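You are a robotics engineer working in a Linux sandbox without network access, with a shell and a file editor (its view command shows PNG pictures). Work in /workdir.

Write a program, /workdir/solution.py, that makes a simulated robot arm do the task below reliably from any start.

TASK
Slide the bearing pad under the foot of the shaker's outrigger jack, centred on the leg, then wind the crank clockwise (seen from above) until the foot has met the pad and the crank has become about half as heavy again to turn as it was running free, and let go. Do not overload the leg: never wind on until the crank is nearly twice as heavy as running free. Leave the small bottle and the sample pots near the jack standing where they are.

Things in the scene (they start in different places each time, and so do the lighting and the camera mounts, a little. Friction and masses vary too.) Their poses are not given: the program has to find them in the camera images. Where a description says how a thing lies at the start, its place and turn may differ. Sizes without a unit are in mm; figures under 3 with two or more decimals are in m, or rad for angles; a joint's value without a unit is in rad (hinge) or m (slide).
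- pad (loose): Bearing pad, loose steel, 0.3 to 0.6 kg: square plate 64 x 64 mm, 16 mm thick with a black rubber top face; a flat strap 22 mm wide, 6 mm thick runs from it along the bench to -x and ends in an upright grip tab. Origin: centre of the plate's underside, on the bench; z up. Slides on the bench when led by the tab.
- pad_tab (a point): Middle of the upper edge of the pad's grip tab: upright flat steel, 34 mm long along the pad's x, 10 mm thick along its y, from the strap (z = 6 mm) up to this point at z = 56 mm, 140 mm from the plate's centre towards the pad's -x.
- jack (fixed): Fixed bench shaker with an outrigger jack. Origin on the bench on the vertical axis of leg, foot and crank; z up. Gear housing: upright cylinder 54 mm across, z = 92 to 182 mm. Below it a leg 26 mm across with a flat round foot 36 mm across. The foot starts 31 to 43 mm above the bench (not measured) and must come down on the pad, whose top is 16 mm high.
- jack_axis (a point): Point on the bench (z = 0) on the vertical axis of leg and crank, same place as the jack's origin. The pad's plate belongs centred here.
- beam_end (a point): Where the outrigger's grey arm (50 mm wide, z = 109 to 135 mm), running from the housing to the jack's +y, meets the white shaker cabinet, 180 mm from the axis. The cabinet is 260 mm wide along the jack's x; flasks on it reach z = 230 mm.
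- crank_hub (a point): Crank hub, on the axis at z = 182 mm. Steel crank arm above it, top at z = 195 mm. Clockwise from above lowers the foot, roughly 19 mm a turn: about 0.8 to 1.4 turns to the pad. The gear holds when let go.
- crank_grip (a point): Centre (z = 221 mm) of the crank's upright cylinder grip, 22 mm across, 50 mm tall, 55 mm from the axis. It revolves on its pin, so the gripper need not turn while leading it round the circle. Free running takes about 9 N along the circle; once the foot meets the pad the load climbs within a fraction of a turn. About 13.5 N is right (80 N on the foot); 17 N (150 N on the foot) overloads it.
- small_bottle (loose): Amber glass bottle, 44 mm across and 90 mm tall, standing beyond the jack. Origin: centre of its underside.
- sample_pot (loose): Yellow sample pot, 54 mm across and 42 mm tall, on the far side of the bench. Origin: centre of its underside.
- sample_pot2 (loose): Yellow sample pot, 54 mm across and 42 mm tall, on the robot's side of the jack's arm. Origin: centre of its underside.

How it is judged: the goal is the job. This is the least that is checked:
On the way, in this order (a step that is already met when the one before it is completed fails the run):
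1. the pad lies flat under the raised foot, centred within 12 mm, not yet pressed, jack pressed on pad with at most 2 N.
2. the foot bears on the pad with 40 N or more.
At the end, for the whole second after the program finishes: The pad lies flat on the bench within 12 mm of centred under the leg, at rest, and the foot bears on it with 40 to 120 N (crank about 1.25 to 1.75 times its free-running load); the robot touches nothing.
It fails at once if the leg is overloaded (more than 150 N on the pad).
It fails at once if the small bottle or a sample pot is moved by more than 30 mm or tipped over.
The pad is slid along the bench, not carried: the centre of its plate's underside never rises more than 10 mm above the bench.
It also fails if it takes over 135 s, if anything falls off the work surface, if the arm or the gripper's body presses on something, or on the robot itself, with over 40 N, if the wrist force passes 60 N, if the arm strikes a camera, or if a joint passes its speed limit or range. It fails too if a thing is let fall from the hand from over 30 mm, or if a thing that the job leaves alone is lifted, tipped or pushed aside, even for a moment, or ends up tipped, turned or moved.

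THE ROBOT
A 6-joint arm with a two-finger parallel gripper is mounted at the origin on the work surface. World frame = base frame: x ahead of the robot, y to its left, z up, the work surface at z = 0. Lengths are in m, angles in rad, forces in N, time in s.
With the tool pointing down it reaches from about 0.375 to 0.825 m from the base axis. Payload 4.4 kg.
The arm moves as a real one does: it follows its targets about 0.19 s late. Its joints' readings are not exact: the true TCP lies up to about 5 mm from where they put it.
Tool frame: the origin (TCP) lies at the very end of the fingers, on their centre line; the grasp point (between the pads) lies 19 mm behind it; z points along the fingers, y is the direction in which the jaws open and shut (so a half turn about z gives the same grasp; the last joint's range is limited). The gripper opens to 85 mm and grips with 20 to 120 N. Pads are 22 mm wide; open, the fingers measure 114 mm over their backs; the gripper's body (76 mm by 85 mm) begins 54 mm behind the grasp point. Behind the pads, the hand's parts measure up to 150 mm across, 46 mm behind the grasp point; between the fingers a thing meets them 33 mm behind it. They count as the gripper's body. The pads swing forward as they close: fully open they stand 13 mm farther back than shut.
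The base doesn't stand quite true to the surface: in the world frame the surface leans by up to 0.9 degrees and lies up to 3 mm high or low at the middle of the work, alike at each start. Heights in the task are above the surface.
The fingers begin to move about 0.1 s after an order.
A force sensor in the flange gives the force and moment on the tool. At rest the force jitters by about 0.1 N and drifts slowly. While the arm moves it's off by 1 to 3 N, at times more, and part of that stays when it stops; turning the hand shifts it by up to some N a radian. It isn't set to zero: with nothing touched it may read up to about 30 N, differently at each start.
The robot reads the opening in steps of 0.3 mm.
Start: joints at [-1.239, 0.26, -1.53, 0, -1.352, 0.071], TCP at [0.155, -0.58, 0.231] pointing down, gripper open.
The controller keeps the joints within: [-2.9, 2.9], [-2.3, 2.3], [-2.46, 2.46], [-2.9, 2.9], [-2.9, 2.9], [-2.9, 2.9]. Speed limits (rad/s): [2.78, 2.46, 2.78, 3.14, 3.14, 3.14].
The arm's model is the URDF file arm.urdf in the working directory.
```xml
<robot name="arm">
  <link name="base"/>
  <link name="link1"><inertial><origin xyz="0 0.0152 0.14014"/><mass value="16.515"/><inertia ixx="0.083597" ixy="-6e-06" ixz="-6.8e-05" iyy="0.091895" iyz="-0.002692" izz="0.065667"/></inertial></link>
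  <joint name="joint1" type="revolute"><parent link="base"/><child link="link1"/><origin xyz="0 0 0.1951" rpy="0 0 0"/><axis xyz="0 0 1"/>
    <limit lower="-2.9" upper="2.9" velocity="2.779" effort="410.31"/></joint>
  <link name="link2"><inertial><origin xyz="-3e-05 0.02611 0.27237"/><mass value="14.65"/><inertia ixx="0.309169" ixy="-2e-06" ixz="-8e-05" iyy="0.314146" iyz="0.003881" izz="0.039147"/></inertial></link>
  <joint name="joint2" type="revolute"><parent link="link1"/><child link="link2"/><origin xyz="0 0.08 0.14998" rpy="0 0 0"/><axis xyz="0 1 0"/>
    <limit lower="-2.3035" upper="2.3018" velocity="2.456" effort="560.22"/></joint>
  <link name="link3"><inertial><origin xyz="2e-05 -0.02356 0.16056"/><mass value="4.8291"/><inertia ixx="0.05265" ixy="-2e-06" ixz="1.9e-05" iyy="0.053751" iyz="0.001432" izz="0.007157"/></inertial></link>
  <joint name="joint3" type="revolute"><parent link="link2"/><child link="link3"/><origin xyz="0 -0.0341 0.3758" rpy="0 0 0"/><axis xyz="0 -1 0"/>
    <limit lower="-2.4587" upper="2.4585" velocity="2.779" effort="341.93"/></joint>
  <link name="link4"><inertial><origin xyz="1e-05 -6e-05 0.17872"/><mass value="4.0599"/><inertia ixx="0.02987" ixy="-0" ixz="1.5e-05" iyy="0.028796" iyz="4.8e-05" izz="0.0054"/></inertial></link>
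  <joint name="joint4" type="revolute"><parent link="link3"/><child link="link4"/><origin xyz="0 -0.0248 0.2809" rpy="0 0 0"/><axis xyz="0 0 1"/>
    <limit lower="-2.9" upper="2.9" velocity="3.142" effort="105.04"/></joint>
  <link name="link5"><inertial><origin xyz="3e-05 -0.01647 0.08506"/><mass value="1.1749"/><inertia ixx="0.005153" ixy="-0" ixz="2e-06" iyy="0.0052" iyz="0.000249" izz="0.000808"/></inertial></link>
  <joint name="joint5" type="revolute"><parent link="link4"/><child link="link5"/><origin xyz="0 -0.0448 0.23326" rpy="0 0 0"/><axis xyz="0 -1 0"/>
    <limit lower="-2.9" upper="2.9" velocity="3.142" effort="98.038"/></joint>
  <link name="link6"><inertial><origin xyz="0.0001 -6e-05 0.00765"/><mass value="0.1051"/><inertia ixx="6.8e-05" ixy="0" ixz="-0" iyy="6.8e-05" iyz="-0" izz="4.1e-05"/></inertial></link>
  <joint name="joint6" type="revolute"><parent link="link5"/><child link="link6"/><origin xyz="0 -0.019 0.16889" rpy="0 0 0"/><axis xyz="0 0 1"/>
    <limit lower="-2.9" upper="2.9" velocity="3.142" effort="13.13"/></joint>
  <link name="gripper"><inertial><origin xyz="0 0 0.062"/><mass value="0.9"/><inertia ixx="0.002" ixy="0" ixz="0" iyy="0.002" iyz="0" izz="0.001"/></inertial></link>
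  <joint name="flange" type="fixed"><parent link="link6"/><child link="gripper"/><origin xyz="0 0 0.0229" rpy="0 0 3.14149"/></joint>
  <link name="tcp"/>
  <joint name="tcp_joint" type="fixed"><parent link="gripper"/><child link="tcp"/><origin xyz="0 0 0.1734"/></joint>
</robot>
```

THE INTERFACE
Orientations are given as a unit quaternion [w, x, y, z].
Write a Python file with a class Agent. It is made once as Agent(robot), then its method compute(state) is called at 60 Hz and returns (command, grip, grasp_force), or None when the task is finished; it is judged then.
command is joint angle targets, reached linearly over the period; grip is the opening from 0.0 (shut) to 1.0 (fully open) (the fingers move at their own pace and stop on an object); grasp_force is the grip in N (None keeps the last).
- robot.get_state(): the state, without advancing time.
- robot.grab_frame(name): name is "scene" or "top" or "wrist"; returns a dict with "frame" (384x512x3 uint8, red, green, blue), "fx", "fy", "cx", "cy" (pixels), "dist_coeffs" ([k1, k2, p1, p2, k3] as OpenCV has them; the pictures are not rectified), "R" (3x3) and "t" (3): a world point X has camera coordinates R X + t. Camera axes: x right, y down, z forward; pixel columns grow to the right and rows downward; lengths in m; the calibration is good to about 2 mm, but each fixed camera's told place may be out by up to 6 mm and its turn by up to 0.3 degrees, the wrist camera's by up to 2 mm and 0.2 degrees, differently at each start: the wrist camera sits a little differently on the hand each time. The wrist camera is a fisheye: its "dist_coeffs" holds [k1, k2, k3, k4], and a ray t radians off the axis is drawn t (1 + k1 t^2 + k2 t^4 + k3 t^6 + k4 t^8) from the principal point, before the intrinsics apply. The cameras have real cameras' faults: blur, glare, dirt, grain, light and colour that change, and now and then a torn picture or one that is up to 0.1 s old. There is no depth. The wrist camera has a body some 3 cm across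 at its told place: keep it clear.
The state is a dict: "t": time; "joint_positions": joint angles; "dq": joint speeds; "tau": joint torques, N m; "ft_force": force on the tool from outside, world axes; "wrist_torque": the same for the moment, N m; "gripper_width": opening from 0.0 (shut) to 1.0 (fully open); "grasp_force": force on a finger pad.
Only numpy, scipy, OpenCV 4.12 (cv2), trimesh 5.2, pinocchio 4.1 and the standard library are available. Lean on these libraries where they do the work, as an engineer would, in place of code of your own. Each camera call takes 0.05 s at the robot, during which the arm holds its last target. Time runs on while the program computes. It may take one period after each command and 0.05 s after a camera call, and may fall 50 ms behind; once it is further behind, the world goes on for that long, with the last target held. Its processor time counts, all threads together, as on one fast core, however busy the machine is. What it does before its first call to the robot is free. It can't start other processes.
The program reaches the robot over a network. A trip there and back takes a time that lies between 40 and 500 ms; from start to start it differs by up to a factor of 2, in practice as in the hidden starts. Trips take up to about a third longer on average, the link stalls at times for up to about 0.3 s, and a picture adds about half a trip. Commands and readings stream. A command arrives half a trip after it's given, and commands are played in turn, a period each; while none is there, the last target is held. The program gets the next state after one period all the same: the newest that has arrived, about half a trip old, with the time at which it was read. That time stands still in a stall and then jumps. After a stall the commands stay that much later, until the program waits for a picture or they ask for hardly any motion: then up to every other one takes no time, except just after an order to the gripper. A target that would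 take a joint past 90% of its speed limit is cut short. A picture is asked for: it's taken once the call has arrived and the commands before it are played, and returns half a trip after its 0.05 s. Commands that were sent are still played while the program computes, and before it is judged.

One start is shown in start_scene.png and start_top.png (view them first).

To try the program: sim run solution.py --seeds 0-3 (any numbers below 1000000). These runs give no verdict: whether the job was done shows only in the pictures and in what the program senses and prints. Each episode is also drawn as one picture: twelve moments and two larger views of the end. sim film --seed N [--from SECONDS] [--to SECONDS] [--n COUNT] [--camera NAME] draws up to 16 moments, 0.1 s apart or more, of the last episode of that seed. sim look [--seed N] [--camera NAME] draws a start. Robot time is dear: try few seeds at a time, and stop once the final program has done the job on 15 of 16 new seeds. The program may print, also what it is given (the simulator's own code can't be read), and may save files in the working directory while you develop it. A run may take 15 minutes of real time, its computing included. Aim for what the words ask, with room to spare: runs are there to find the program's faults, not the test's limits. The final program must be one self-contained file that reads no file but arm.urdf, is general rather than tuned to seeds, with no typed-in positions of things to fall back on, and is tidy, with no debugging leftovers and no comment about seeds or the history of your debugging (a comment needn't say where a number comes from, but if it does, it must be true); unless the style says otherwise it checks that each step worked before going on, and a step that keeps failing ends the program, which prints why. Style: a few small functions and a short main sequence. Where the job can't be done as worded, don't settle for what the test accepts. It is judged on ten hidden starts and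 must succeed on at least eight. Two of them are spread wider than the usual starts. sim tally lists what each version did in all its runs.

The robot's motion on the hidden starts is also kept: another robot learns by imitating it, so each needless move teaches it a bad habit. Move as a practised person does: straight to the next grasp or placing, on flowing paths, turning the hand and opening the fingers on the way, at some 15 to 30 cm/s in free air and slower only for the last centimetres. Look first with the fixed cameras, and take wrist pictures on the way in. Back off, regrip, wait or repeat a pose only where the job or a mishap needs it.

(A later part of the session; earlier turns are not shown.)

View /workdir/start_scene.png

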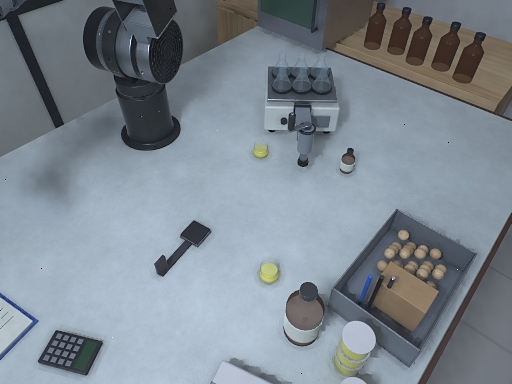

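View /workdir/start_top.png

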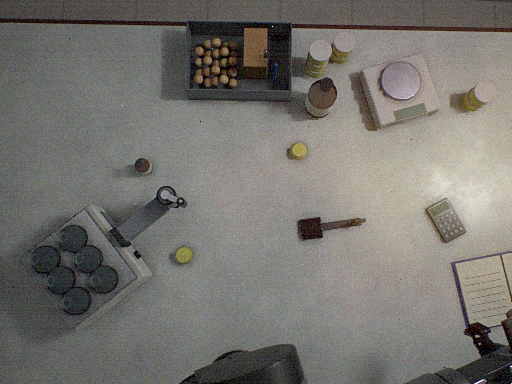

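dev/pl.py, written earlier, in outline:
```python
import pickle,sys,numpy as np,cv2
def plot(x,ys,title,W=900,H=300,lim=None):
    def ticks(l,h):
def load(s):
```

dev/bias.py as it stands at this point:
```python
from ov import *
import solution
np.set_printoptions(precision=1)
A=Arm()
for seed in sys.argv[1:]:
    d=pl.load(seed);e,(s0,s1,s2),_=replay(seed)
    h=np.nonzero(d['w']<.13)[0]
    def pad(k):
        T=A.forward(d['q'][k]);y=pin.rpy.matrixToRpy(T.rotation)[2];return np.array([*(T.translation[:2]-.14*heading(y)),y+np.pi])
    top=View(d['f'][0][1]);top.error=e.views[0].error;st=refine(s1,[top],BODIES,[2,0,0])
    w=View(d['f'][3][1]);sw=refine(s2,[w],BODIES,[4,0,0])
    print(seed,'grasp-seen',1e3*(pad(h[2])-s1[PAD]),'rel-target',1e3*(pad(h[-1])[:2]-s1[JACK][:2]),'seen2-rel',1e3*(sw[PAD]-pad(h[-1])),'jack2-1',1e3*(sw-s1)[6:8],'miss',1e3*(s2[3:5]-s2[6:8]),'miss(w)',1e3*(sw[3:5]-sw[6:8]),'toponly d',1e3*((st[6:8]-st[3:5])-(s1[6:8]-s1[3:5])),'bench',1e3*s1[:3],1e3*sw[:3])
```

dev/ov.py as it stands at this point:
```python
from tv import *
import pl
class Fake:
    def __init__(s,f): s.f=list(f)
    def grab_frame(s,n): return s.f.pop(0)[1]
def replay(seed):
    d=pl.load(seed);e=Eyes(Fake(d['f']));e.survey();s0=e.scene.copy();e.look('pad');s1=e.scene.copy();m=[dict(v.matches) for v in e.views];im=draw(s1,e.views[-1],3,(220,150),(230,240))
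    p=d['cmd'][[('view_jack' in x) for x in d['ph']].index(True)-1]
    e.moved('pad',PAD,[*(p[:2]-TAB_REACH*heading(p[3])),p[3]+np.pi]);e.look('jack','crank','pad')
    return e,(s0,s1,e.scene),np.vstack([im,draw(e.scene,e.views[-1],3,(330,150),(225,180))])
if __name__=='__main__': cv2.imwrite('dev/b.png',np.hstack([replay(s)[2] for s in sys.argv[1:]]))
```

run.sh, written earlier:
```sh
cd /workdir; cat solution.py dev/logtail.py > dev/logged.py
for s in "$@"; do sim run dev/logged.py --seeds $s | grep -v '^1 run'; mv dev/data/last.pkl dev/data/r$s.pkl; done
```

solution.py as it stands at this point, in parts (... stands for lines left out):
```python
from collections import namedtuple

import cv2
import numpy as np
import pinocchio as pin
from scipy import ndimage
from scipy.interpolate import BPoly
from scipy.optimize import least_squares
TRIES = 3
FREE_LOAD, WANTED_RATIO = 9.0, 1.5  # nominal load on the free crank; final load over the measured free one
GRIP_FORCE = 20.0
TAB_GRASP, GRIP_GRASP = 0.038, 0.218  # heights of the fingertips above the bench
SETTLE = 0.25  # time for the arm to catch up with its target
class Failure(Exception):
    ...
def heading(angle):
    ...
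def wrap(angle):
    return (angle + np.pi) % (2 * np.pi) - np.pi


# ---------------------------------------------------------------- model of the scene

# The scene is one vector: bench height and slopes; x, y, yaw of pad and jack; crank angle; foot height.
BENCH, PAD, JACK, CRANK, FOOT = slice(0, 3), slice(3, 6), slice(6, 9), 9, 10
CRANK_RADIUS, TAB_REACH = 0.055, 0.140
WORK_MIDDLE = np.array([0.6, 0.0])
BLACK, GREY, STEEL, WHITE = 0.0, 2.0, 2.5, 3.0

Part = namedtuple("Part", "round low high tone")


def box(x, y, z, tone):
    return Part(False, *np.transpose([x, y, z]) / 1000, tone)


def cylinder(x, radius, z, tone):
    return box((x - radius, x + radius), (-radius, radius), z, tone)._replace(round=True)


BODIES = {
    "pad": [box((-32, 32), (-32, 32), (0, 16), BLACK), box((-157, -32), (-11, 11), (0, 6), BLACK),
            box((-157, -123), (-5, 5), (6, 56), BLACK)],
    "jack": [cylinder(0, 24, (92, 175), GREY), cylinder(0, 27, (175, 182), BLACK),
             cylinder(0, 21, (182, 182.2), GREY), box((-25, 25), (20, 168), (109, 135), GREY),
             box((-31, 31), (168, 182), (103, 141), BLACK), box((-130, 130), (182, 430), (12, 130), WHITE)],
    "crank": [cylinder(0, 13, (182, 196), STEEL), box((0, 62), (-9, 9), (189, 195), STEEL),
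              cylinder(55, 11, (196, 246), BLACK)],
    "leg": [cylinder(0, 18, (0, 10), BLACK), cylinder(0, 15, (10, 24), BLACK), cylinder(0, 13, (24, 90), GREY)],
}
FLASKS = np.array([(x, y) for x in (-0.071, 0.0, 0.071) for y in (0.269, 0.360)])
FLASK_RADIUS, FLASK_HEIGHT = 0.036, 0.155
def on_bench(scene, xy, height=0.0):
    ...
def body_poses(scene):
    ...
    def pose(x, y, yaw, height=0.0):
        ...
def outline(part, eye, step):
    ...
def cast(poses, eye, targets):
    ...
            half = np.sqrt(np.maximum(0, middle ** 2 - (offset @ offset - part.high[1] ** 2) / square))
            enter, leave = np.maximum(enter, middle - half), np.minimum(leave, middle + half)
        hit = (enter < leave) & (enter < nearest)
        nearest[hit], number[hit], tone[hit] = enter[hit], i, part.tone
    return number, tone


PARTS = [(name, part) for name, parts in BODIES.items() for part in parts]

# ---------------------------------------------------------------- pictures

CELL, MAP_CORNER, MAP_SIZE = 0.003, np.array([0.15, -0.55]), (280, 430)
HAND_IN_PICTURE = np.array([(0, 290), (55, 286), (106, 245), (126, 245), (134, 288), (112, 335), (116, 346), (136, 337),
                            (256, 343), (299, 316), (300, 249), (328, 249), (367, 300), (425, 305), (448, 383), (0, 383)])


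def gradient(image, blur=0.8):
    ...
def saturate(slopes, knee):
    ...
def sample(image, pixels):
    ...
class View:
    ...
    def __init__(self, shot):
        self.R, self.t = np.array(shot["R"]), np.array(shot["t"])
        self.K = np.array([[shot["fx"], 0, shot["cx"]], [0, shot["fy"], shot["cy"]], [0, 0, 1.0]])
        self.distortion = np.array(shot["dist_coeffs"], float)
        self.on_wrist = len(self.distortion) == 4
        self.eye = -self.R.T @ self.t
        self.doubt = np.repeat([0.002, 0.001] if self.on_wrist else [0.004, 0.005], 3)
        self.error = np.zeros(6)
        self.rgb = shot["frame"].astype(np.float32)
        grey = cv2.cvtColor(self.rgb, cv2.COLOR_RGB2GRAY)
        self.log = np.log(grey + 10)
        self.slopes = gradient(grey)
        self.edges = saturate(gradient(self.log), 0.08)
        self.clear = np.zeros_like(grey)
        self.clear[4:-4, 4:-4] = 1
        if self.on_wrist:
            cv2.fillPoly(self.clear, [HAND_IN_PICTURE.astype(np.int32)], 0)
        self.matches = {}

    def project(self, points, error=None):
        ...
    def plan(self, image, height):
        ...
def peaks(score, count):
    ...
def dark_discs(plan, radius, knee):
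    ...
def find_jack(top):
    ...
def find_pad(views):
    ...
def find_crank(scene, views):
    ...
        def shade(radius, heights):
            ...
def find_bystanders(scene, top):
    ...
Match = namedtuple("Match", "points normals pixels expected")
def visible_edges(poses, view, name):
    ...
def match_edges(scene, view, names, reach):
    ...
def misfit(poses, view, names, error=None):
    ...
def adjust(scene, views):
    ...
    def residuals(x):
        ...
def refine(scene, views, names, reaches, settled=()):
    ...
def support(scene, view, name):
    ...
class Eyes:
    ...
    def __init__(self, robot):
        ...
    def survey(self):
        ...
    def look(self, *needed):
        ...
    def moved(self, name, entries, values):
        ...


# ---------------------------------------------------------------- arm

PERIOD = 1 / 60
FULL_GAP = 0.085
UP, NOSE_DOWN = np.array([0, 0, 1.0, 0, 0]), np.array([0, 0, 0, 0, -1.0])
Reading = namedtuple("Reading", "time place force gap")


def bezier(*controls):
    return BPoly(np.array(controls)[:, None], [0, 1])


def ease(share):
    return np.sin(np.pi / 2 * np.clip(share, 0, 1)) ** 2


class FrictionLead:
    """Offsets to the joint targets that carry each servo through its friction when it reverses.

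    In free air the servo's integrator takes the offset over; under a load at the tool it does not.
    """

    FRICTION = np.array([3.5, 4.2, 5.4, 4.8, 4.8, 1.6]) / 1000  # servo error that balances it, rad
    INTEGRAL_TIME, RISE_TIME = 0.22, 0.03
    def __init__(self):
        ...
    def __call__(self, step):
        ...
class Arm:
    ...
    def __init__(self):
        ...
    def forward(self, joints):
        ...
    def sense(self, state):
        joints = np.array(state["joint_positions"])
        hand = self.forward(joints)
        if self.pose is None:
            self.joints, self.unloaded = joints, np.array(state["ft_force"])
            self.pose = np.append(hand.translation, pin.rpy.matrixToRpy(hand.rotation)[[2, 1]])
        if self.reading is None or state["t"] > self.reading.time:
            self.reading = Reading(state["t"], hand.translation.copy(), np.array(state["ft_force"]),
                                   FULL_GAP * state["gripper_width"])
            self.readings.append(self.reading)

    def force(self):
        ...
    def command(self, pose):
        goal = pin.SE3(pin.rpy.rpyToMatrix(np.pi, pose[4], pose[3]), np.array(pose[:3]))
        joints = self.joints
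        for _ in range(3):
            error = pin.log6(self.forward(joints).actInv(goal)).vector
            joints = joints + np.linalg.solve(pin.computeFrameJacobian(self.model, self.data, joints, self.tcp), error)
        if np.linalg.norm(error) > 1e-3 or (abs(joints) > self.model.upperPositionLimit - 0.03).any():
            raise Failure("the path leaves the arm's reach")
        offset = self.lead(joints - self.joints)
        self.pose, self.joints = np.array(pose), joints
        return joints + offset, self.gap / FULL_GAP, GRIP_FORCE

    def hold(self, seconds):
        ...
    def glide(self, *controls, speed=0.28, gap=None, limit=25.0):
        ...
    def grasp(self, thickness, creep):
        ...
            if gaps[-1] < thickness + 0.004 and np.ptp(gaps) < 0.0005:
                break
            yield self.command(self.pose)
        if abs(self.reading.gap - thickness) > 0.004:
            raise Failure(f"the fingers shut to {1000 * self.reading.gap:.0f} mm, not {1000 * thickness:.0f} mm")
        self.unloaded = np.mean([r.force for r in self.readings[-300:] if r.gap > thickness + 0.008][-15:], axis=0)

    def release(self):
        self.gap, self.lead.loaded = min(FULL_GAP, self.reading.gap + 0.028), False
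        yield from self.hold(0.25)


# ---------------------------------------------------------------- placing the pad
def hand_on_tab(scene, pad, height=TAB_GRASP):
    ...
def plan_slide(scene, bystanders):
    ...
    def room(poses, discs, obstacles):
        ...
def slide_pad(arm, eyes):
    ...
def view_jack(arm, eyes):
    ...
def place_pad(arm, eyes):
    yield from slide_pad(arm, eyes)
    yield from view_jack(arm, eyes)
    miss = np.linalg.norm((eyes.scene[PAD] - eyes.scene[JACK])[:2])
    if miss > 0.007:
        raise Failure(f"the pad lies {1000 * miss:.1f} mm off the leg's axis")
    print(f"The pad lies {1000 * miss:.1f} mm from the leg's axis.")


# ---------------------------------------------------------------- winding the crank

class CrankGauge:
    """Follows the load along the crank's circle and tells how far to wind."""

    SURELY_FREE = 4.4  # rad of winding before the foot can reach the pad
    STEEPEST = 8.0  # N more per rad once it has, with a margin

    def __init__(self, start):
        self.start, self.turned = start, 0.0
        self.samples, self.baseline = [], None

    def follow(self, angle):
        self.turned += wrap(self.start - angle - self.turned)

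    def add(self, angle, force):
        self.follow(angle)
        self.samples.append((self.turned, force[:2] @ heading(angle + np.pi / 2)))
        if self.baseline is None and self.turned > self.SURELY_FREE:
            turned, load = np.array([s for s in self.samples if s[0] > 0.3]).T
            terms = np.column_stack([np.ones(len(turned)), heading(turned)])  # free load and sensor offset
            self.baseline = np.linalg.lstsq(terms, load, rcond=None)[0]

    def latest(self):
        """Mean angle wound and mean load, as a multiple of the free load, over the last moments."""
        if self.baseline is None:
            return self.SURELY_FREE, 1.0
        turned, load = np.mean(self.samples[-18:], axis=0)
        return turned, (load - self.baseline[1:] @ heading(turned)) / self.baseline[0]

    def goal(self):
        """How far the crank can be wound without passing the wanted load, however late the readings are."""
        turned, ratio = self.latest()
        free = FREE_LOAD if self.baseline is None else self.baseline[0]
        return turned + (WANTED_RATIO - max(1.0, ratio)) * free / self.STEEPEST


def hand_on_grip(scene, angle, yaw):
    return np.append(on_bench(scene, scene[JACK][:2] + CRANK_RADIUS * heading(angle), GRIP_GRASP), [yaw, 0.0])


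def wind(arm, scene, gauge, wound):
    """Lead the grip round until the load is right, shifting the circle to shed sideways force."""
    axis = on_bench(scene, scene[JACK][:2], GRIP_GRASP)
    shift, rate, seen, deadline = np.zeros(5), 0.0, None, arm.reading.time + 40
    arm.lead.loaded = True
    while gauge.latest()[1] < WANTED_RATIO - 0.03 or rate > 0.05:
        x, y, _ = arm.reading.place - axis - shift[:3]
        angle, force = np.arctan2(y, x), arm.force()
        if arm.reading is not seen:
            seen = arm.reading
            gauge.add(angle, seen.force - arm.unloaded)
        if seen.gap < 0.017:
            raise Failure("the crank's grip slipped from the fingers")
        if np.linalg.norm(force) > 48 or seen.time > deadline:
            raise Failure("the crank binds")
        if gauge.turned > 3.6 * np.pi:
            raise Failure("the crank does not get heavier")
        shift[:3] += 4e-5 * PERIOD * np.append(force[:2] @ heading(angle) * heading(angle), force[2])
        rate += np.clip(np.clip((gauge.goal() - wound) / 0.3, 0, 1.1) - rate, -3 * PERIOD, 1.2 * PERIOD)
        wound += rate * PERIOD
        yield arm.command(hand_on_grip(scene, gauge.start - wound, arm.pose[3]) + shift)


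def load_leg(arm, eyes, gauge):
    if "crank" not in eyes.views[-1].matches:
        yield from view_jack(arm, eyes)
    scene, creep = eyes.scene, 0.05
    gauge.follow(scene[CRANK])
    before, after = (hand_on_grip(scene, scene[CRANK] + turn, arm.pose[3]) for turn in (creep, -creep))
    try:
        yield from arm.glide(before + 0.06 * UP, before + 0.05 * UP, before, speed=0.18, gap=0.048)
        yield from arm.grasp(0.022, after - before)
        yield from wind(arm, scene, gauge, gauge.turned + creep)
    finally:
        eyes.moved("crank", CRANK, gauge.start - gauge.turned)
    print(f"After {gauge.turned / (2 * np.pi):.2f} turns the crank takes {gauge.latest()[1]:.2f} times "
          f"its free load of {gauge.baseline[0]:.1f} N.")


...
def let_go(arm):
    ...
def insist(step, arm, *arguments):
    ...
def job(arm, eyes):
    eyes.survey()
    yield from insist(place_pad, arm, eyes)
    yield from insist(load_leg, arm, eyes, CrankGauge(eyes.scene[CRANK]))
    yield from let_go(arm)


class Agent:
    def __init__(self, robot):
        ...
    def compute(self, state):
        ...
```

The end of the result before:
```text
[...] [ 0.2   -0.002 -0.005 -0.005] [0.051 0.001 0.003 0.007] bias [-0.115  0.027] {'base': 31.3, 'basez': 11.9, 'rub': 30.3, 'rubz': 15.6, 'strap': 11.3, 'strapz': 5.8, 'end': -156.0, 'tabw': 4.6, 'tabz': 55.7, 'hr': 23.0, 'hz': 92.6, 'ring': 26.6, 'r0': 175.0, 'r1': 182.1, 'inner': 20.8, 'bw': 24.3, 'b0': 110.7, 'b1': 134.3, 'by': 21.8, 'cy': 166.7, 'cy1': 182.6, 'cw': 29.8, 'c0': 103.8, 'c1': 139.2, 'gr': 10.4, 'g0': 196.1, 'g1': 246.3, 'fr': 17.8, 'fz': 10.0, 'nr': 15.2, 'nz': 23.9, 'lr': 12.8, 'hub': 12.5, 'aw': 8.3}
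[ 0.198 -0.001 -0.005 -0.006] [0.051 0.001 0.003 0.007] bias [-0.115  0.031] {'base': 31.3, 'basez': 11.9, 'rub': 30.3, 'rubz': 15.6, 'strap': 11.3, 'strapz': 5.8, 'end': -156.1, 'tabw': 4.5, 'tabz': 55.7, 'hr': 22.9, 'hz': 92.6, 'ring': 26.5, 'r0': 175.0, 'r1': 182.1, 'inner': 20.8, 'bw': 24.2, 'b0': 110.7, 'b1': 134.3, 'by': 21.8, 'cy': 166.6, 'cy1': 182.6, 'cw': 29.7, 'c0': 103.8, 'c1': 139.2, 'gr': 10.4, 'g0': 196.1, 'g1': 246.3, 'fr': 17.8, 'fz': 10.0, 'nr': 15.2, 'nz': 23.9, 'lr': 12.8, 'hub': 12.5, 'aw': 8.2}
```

```bash
cd /workdir; python - <<'E'
s=open('solution.py').read()
a=s.index("BODIES = {");b=s.index("FLASKS =")
s=s[:a]+'''# Sizes in mm, as the parts appear in the pictures.
BODIES = {
    "pad": [box((-31.5, 31.5), (-31.5, 31.5), (0, 12), BLACK),  # plate
            box((-30.4, 30.4), (-30.4, 30.4), (12, 15.7), BLACK),  # rubber
            box((-156.3, -31.5), (-11.2, 11.2), (0, 6), BLACK),  # strap
            box((-156.3, -123), (-4.7, 4.7), (6, 56), BLACK)],  # tab
    "jack": [cylinder(0, 23, (92.5, 175), GREY),  # housing
             cylinder(0, 26.6, (175, 182), BLACK),  # its rim
             cylinder(0, 20.8, (182, 182.2), GREY),  # its lid
             box((-24.3, 24.3), (22, 166.5), (110.7, 134.3), GREY),  # outrigger
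             box((-29.8, 29.8), (166.5, 182.5), (104, 139), BLACK),  # its collar
             box((-130, 130), (182.5, 430), (12, 130), WHITE)],  # cabinet
    "crank": [cylinder(0, 12.5, (182, 196), STEEL),  # hub
              box((0, 62), (-8.3, 8.3), (189, 195), STEEL),  # arm
              cylinder(55, 10.5, (196, 246), BLACK)],  # grip
    "leg": [cylinder(0, 18, (0, 10), BLACK),  # foot
            cylinder(0, 15, (10, 24), BLACK),  # its neck
            cylinder(0, 13, (24, 90), GREY)],  # leg
}
PARTS = [(name, part) for name, parts in BODIES.items() for part in parts]
'''+s[b:].replace("PARTS = [(name, part) for name, parts in BODIES.items() for part in parts]\n\n","")
s=s.replace("[0.002, 0.001] if self.on_wrist","[0.003, 0.001] if self.on_wrist")
s=s.replace('"time place force gap"','"time joints torques place force gap"')
s=s.replace('''Reading(state["t"], hand.translation.copy(), np.array(state["ft_force"]),
                                   FULL_GAP''','''Reading(state["t"], joints, np.array(state["tau"]), hand.translation.copy(),
                                   np.array(state["ft_force"]), FULL_GAP''')
a=s.index("    INTEGRAL_TIME, RISE");b=s.index("class Arm")
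s=s[:a]+'''    STIFFNESS = np.array([5850, 8050, 4850, 1400, 1400, 400])  # N m per rad
    INTEGRAL_TIME, RISE_TIME = 0.22, 0.03

    def __init__(self):
        self.direction, self.taken_over, self.offset = np.zeros((3, 6))
        self.loaded = False
        self.aims = deque(maxlen=120)

    def target(self, joints, step):
        self.direction = np.clip(self.direction + step / 4e-5, -1, 1)
        self.offset += (self.FRICTION * self.direction - self.taken_over - self.offset) * PERIOD / self.RISE_TIME
        if not self.loaded:
            self.taken_over += self.offset * PERIOD / self.INTEGRAL_TIME
        self.aims.append(joints + self.offset + self.taken_over)
        return joints + self.offset

    def take_load(self, joints, torques):
        """Read from the joint torques (less gravity) where the integrators have really stopped."""
        misses = joints + torques / self.STIFFNESS - np.array(self.aims)
        self.taken_over += misses[np.linalg.norm(misses, axis=1).argmin()]
        self.loaded = True


'''+s[b:]
s=s.replace("import namedtuple","import deque, namedtuple")
s=s.replace('''        offset = self.lead(joints - self.joints)
''','''        target = self.lead.target(joints, joints - self.joints)
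''').replace("return joints + offset, self.gap","return target, self.gap")
s=s.replace('''    def release(self):''','''    def take_load(self):
        gravity = pin.computeGeneralizedGravity(self.model, self.data, self.reading.joints)
        self.lead.take_load(self.reading.joints, self.reading.torques - gravity)

    def release(self):''')
a=s.index("    SURELY_FREE =");b=s.index("def load_leg")
s=s[:a]+'''    SURELY_FREE = 4.4  # rad of winding before the foot can reach the pad
    STEEPEST = 8.5  # N more per rad once it has, with a margin
    SLACK = 0.07  # rad by which the crank may trail the hand's target

    def __init__(self, scene):
        self.start, self.turned = scene[CRANK], 0.0
        self.expected_contact = 2 * np.pi * (scene[FOOT] - PAD_HEIGHT) / SCREW_LEAD
        self.samples, self.baseline = [], None

    def follow(self, angle):
        self.turned += wrap(self.start - angle - self.turned)

    def add(self, angle, force):
        """Record a reading, and fit the free load and the sensor's offset to the free-running ones."""
        self.follow(angle)
        self.samples.append((self.turned, force[:2] @ heading(angle + np.pi / 2)))
        if self.turned > self.SURELY_FREE - 0.5:
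            turned, load = np.array(self.samples).T
            free = (turned > 0.3) & (turned < max(self.SURELY_FREE, self.turned - 1.5)) & (load > 0.4 * FREE_LOAD)
            self.baseline = np.linalg.lstsq(np.insert(heading(turned[free]), 0, 1, axis=1), load[free], rcond=None)[0]

    def latest(self):
        """Mean angle wound and mean load, as a multiple of the free load, over the last moments."""
        if self.baseline is None:
            return self.SURELY_FREE, 1.0
        turned, load = np.mean(self.samples[-18:], axis=0)
        return turned, (load - self.baseline[1:] @ heading(turned)) / self.baseline[0]

    def goal(self):
        """How far the crank may be wound on what has been read so far, however late the readings are."""
        turned, ratio = self.latest()
        safe = turned + self.SLACK + (WANTED_RATIO - max(1.0, ratio)) * FREE_LOAD / self.STEEPEST
        return np.clip(max(self.SURELY_FREE + 0.5, self.expected_contact - 0.5), safe, safe + 0.35)


def hand_on_grip(scene, angle, yaw):
    return np.append(on_bench(scene, scene[JACK][:2] + CRANK_RADIUS * heading(angle), GRIP_GRASP), [yaw, 0.0])


def wind(arm, scene, gauge, wound):
    """Lead the grip round until the load is right, shifting the circle to shed sideways force."""
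    axis = on_bench(scene, scene[JACK][:2], GRIP_GRASP)
    shift, rate, seen, heavy, deadline = np.zeros(5), 0.1, None, False, arm.reading.time + 40
    while rate > 0 or not heavy:
        x, y, _ = arm.reading.place - axis - shift[:3]
        angle, force = np.arctan2(y, x), arm.force()
        if arm.reading is not seen:
            seen = arm.reading
            gauge.add(angle, seen.force - arm.unloaded)
        if seen.gap < 0.017:
            raise Failure("the crank's grip slipped from the fingers")
        if np.linalg.norm(force) > 48 or seen.time > deadline:
            raise Failure("the crank binds")
        if gauge.turned > 3.8 * np.pi:
            raise Failure("the crank does not get heavier")
        if not arm.lead.loaded and np.linalg.norm(force) > 8:
            arm.take_load()
        shift[:3] += 4e-5 * PERIOD * np.append(force[:2] @ heading(angle) * heading(angle), force[2])
        heavy = heavy or gauge.latest()[1] > WANTED_RATIO - 0.08  # the commands under way add the rest
        wanted = 0.0 if heavy else np.clip((gauge.goal() - wound) / 0.3, 0, 1.1 if arm.lead.loaded else 0.15)
        rate = np.clip(wanted, rate - 3 * PERIOD, rate + 1.2 * PERIOD)
        wound += rate * PERIOD
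        yield arm.command(hand_on_grip(scene, gauge.start - wound, arm.pose[3]) + shift)


'''+s[b:]
s=s.replace("CrankGauge(eyes.scene[CRANK])","CrankGauge(eyes.scene)").replace("CRANK_RADIUS, TAB_REACH = 0.055, 0.140","CRANK_RADIUS, TAB_REACH, PAD_HEIGHT, SCREW_LEAD = 0.055, 0.140, 0.016, 0.019")
open('solution.py','w').write(s)
E
cat >> dev/logtail.py <<'E'
_tl=FrictionLead.take_load
def _t2(s,*a):
    b=s.taken_over.copy();_tl(s,*a);print('integrator fix',((s.taken_over-b)*1e3).round(1))
FrictionLead.take_load=_t2
E
cat > dev/sum.py <<'E'
from pl import *
for s in sys.argv[1:]:
    d=load(s)
    try: i,a,ft,fr,fz,gt,r,rc=crank(d)
    except Exception: print(s,'no wind');continue
    held=np.nonzero(d['w'][i]<.27)[0];e=held[-1];A=a[e];m=(a>.3)&(np.arange(len(a))<e-2)&(ft>4)
    best=min(((lambda X:(lambda c:(((X@c-ft[m])**2).sum(),a0,c))(np.linalg.lstsq(X,ft[m],rcond=None)[0]))(np.c_[np.ones(m.sum()),np.cos(a[m]),np.sin(a[m]),np.maximum(0,a[m]-a0)]) for a0 in np.arange(A-1.6,A-.2,.01)),key=lambda x:x[0])
    _,a0,c=best;sl=np.nonzero((d['w']<.13))[0];F=d['F'][sl]-d['F'][sl[0]-25:sl[0]-8].mean(0)
    print(f"{s}: free {c[0]:.1f} contact {a0:.2f} past {A-a0:.2f} slope {c[3]:.1f} ratio {1+c[3]*(A-a0)/c[0]:.2f} foot~{c[3]*(A-a0)/.0555:.0f}N step@release {ft[e-12:e-2].mean()-ft[e+4:e+20].mean():.1f} | crank peak {np.sqrt(ft**2+fr**2+fz**2).max():.0f} | slide Fz med {np.median(F[:,2]):.1f} p5 {np.percentile(F[:,2],5):.1f} max {F[:,2].max():.0f}")
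E
python dev/bias.py 4 2 0 11 13; bash dev/run.sh 0 9 1; python dev/sum.py 4 2 11 13 0 9 1; python dev/pl.py 0 9 1 >/dev/null
```

View /workdir/dev/a.png

```text
4 grasp-seen [0.2 1.3 0.9] rel-target [-1.3  2.3] seen2-rel [ 2.8 -5.  -2. ] jack2-1 [ 3.8 -7. ] miss [-2.2  4.2] miss(w) [-2.4  4.4] toponly d [ 2.4 -1.5] bench [-4.7 -6.1 -4.1] [ -1.4  -3.8 -11.2]
2 grasp-seen [0.7 1.5 4.5] rel-target [0.4 3.8] seen2-rel [-2.8 -3.5 -1. ] jack2-1 [ 1.4 -3.1] miss [-4.1  3.4] miss(w) [-3.8  3.4] toponly d [0.5 1.2] bench [-1.3 -8.7 -5.6] [-2.1 -5.6 -4.6]
0 grasp-seen [-0.4  1.2  3.4] rel-target [-0.2  1. ] seen2-rel [-0.8 -0.2 -1.2] jack2-1 [ 1.6 -3. ] miss [-2.4  3.3] miss(w) [-2.6  3.7] toponly d [ 1.5 -0. ] bench [ -0.2 -11.7 -12.3] [  1.   -5.7 -13.6]
11 grasp-seen [-0.2  4.6  0.1] rel-target [-2.6  6.3] seen2-rel [ 0.7 -6.6  0.5] jack2-1 [ 2.3 -2.3] miss [-4.2  2.1] miss(w) [-4.2  1.9] toponly d [1. 2.] bench [ -2.8 -10.1  -6. ] [ -2.4  -7.9 -11.1]
13 grasp-seen [-0.5  1.4  4. ] rel-target [-2.7  3.1] seen2-rel [-1.7  1.1 -2.4] jack2-1 [-0.6 -1.2] miss [-4.2  5.6] miss(w) [-3.8  5.4] toponly d [-0.2  1.2] bench [ -1.2  -4.4 -12.5] [  0.8 -17.   -9.9]
seed 0: ran (26.45 s, 0.68 s of it while the program computed)
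  peaks (forces smoothed over 0.04 s; joint_speed as a share of its limit): {'wrist_N': 30.84, 'joint_speed': 0.21}
  printed:
    survey [-0.0007 -0.0079 -0.0067  0.5347 -0.0616  2.195   0.5596 -0.0495 -0.3801  2.9278  0.0349]
    look   [-0.     -0.0114 -0.0041  0.5327 -0.0667  2.1963  0.5564 -0.0528 -0.3855  2.9304  0.0318] [ 0.6  0.1 -0.1  0.2  0.1 -0.1] [0.6  1.   0.   0.75]
    slide -0.15000000000000002 0.0 0.06302532528652095
    look   [ 0.001  -0.0077 -0.0111  0.5542 -0.0517  2.0507  0.5577 -0.0556 -0.3851  2.9274  0.0319] [ 1.  -0.2  0.4  0.1 -0.3 -0.3] [0.83 0.79 0.92 0.  ]
    The pad lies 5.2 mm from the leg's axis.
    integrator fix [ 0.7 -6.  -2.6  0.7 -0.2  0.6]
    After 1.03 turns the crank takes 1.43 times its free load of 9.3 N.
seed 0 drawn, picture: /workdir/pics/film_27_0.png
seed 9: ran (26.99 s, 0.69 s of it while the program computed)
  peaks (forces smoothed over 0.04 s; joint_speed as a share of its limit): {'wrist_N': 24.61, 'joint_speed': 0.19}
  printed:
    survey [-0.002  -0.0054 -0.0037  0.6824 -0.0987  1.515   0.6771 -0.0627 -0.0246 -2.3108  0.0364]
    look   [-0.0033 -0.014  -0.003   0.6811 -0.102   1.5107  0.6747 -0.0655 -0.0279 -2.3341  0.0353] [ 0.3  0.6  0.6 -0.  -0.2  0. ] [0.83 0.   0.   0.98]
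    slide -1.1102230246251565e-16 0.0 0.03884647353202879
    look   [ 0.0002 -0.0179  0.0032  0.6748 -0.0709  1.5128  0.6733 -0.0675 -0.0354 -2.4501  0.0333] [ 0.5  0.7  0.9  0.4 -0.4 -0.4] [0.75 0.63 0.41 0.75]
    The pad lies 3.7 mm from the leg's axis.
    integrator fix [ 0.3  0.5 -0.1  0.4 -0.3  0.1]
    After 1.11 turns the crank takes 1.42 times its free load of 9.3 N.
seed 9 drawn, picture: /workdir/pics/film_28_9.png
seed 1: ran (29.91 s, 0.66 s of it while the program computed)
  peaks (forces smoothed over 0.04 s; joint_speed as a share of its limit): {'wrist_N': 17.77, 'joint_speed': 0.18}
  printed:
    survey [-0.0029  0.0004  0.0155  0.5132 -0.0439  2.2106  0.6224  0.1205  0.2345 -0.6999  0.03  ]
    look   [-0.0015 -0.0025  0.0011  0.5094 -0.0468  2.204   0.6187  0.1147  0.2298 -0.7211  0.0355] [ 0.   0.1  0.6  0.2 -0.1 -0.1] [0.76 0.   0.   0.  ]
    slide -1.1102230246251565e-16 0.44999999999999996 0.015192219263445304
    look   [-0.0004 -0.0067 -0.0076  0.6217  0.1135  2.2017  0.6208  0.1103  0.2234 -0.7397  0.0376] [ 0.1  0.8  0.5  0.1 -0.2 -0.1] [0.91 0.56 0.73 0.67]
    The pad lies 3.3 mm from the leg's axis.
    integrator fix [ 0.  -0.3  0.1  4.1 -0.3 -0. ]
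    After 1.35 turns the crank takes 1.42 times its free load of 9.3 N.
seed 1 drawn, picture: /workdir/pics/film_29_1.png
4: free 9.4 contact 6.73 past 0.62 slope 6.7 ratio 1.44 foot~75N step@release 12.8 | crank peak 31 | slide Fz med 1.1 p5 -1.2 max 3
2: free 9.4 contact 6.65 past 0.70 slope 6.4 ratio 1.47 foot~81N step@release 13.5 | crank peak 29 | slide Fz med -0.4 p5 -2.2 max 10
11: free 9.5 contact 8.53 past 0.82 slope 5.7 ratio 1.50 foot~85N step@release 13.7 | crank peak 30 | slide Fz med -0.1 p5 -2.6 max 2
13: free 9.2 contact 8.65 past 0.89 slope 5.0 ratio 1.48 foot~81N step@release 13.6 | crank peak 23 | slide Fz med -1.2 p5 -2.8 max 14
0: free 9.4 contact 5.88 past 0.70 slope 6.1 ratio 1.46 foot~77N step@release 12.2 | crank peak 33 | slide Fz med -1.2 p5 -2.4 max 1
9: free 9.4 contact 6.40 past 0.72 slope 6.4 ratio 1.49 foot~83N step@release 14.2 | crank peak 23 | slide Fz med 0.3 p5 -1.3 max 2
1: free 9.3 contact 7.82 past 0.74 slope 6.1 ratio 1.48 foot~81N step@release 13.7 | crank peak 19 | slide Fz med 0.4 p5 -1.8 max 3
```

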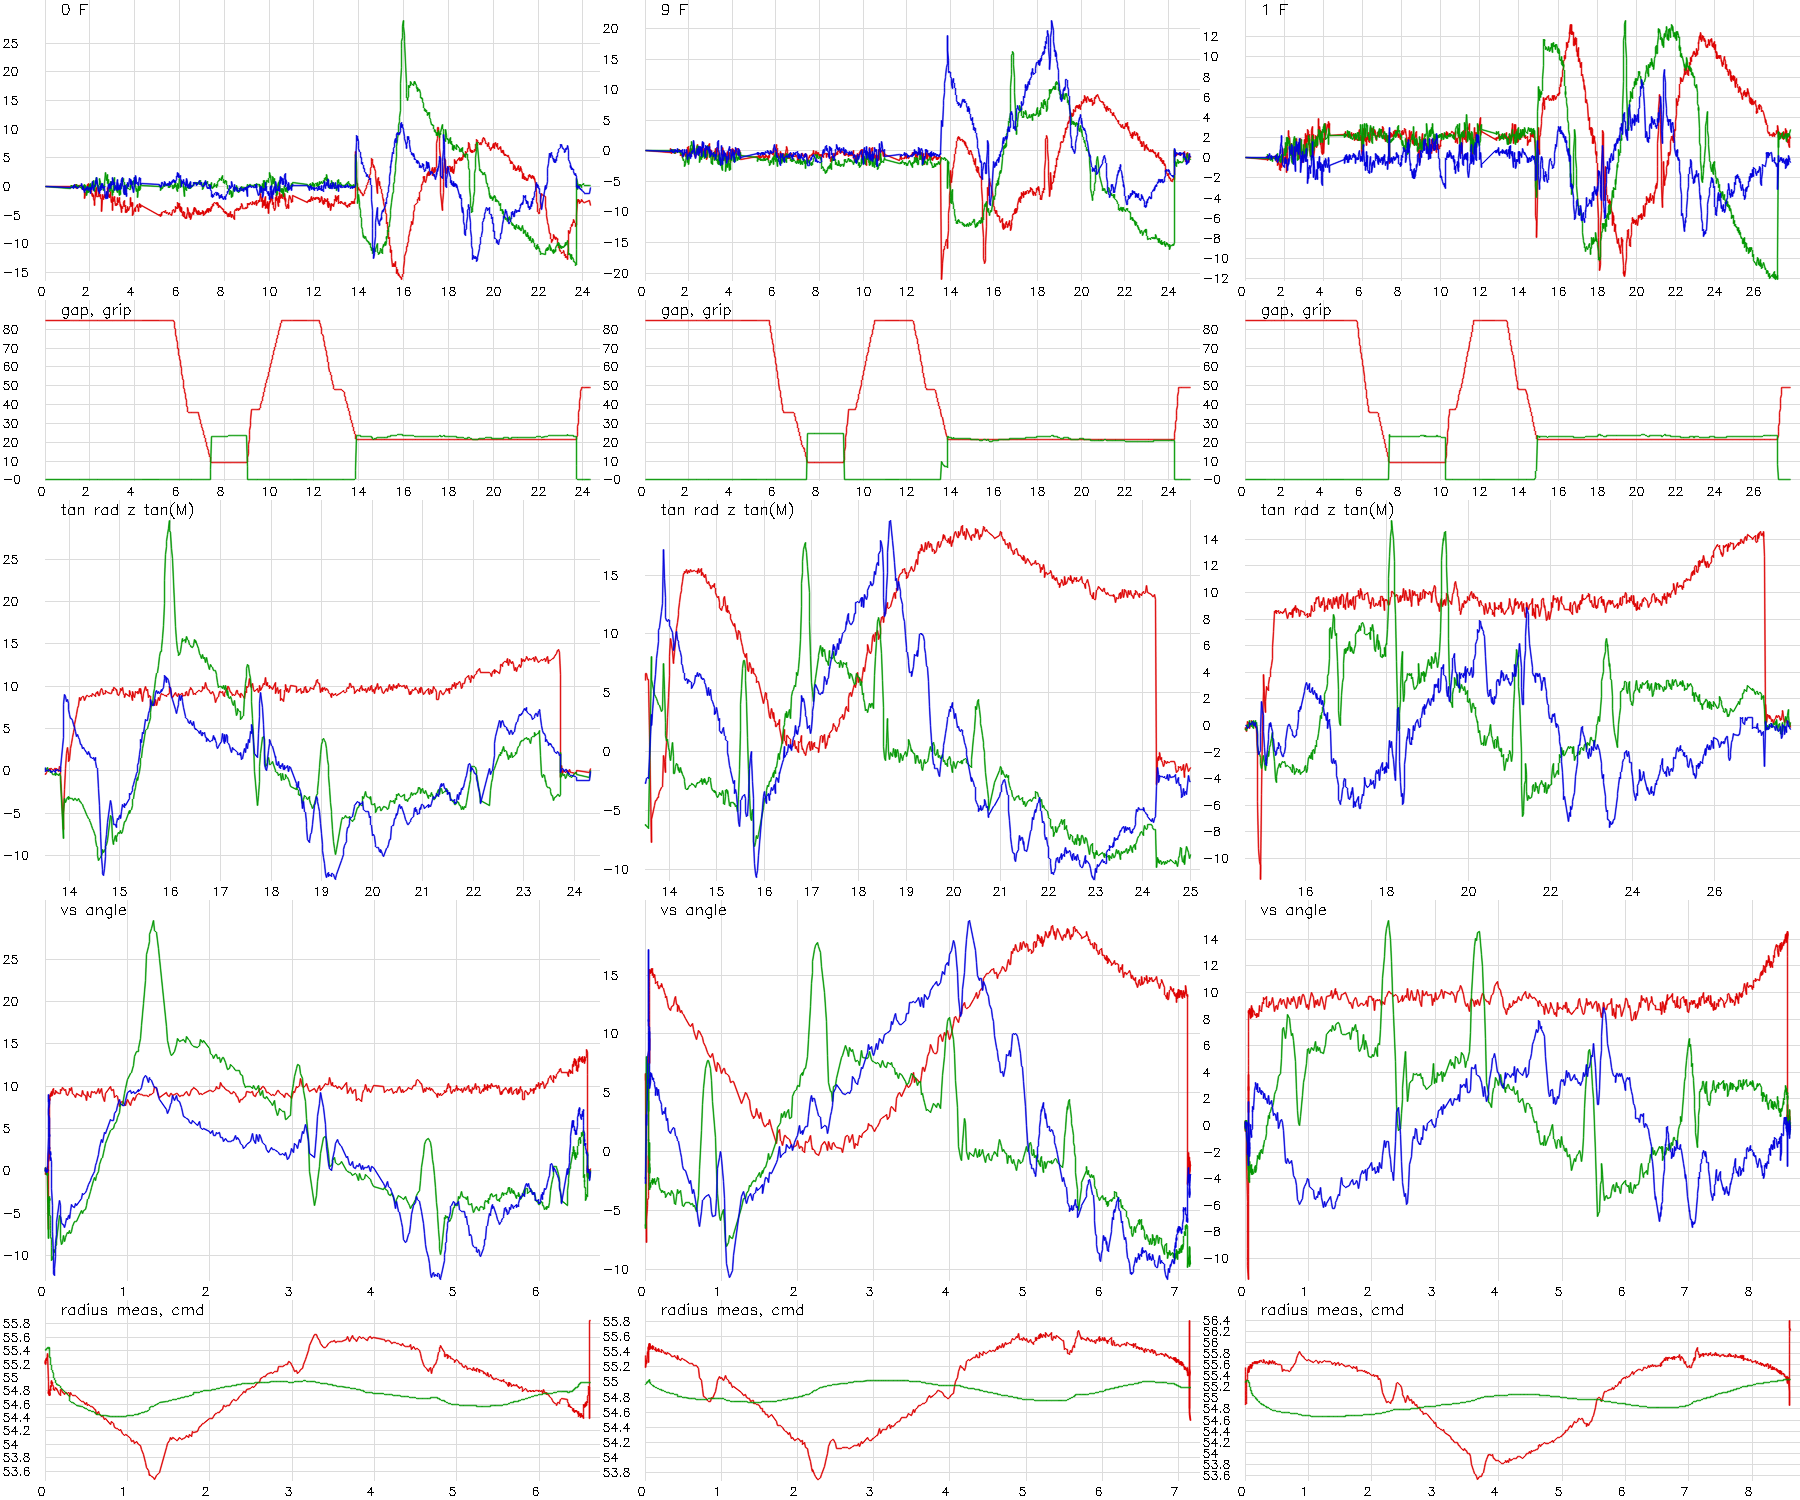

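```bash
cd /workdir; python dev/ov.py 9 1 0 13; python dev/bias.py 0 9 1
```

View /workdir/dev/b.png

```text
0 grasp-seen [1.  0.1 0.3] rel-target [0.4 0. ] seen2-rel [-1.6  0.1  3.1] jack2-1 [ 2.4 -3.9] miss [-3.5  3.9] miss(w) [-3.7  4. ] toponly d [ 1.7 -1.1] bench [ -0.  -11.4  -4.1] [  0.9  -4.9 -13.4]
9 grasp-seen [0.9 0.2 0.6] rel-target [ 0.7 -0.4] seen2-rel [-1.3 -6.2  0.7] jack2-1 [-2.1 -3.4] miss [ 1.5 -3.4] miss(w) [ 1.5 -3.2] toponly d [1.7 0.5] bench [ -3.3 -14.   -3. ] [  0.3 -19.    1.1]
1 grasp-seen [ 0.4 -0.1  1. ] rel-target [-0.  -0.1] seen2-rel [ 2.7 -1.6 -2.8] jack2-1 [ 1.8 -5.6] miss [1.  3.2] miss(w) [0.9 3.8] toponly d [ 1.2 -1.9] bench [-1.5 -2.5  1.1] [  0.4  -8.3 -11.4]
```

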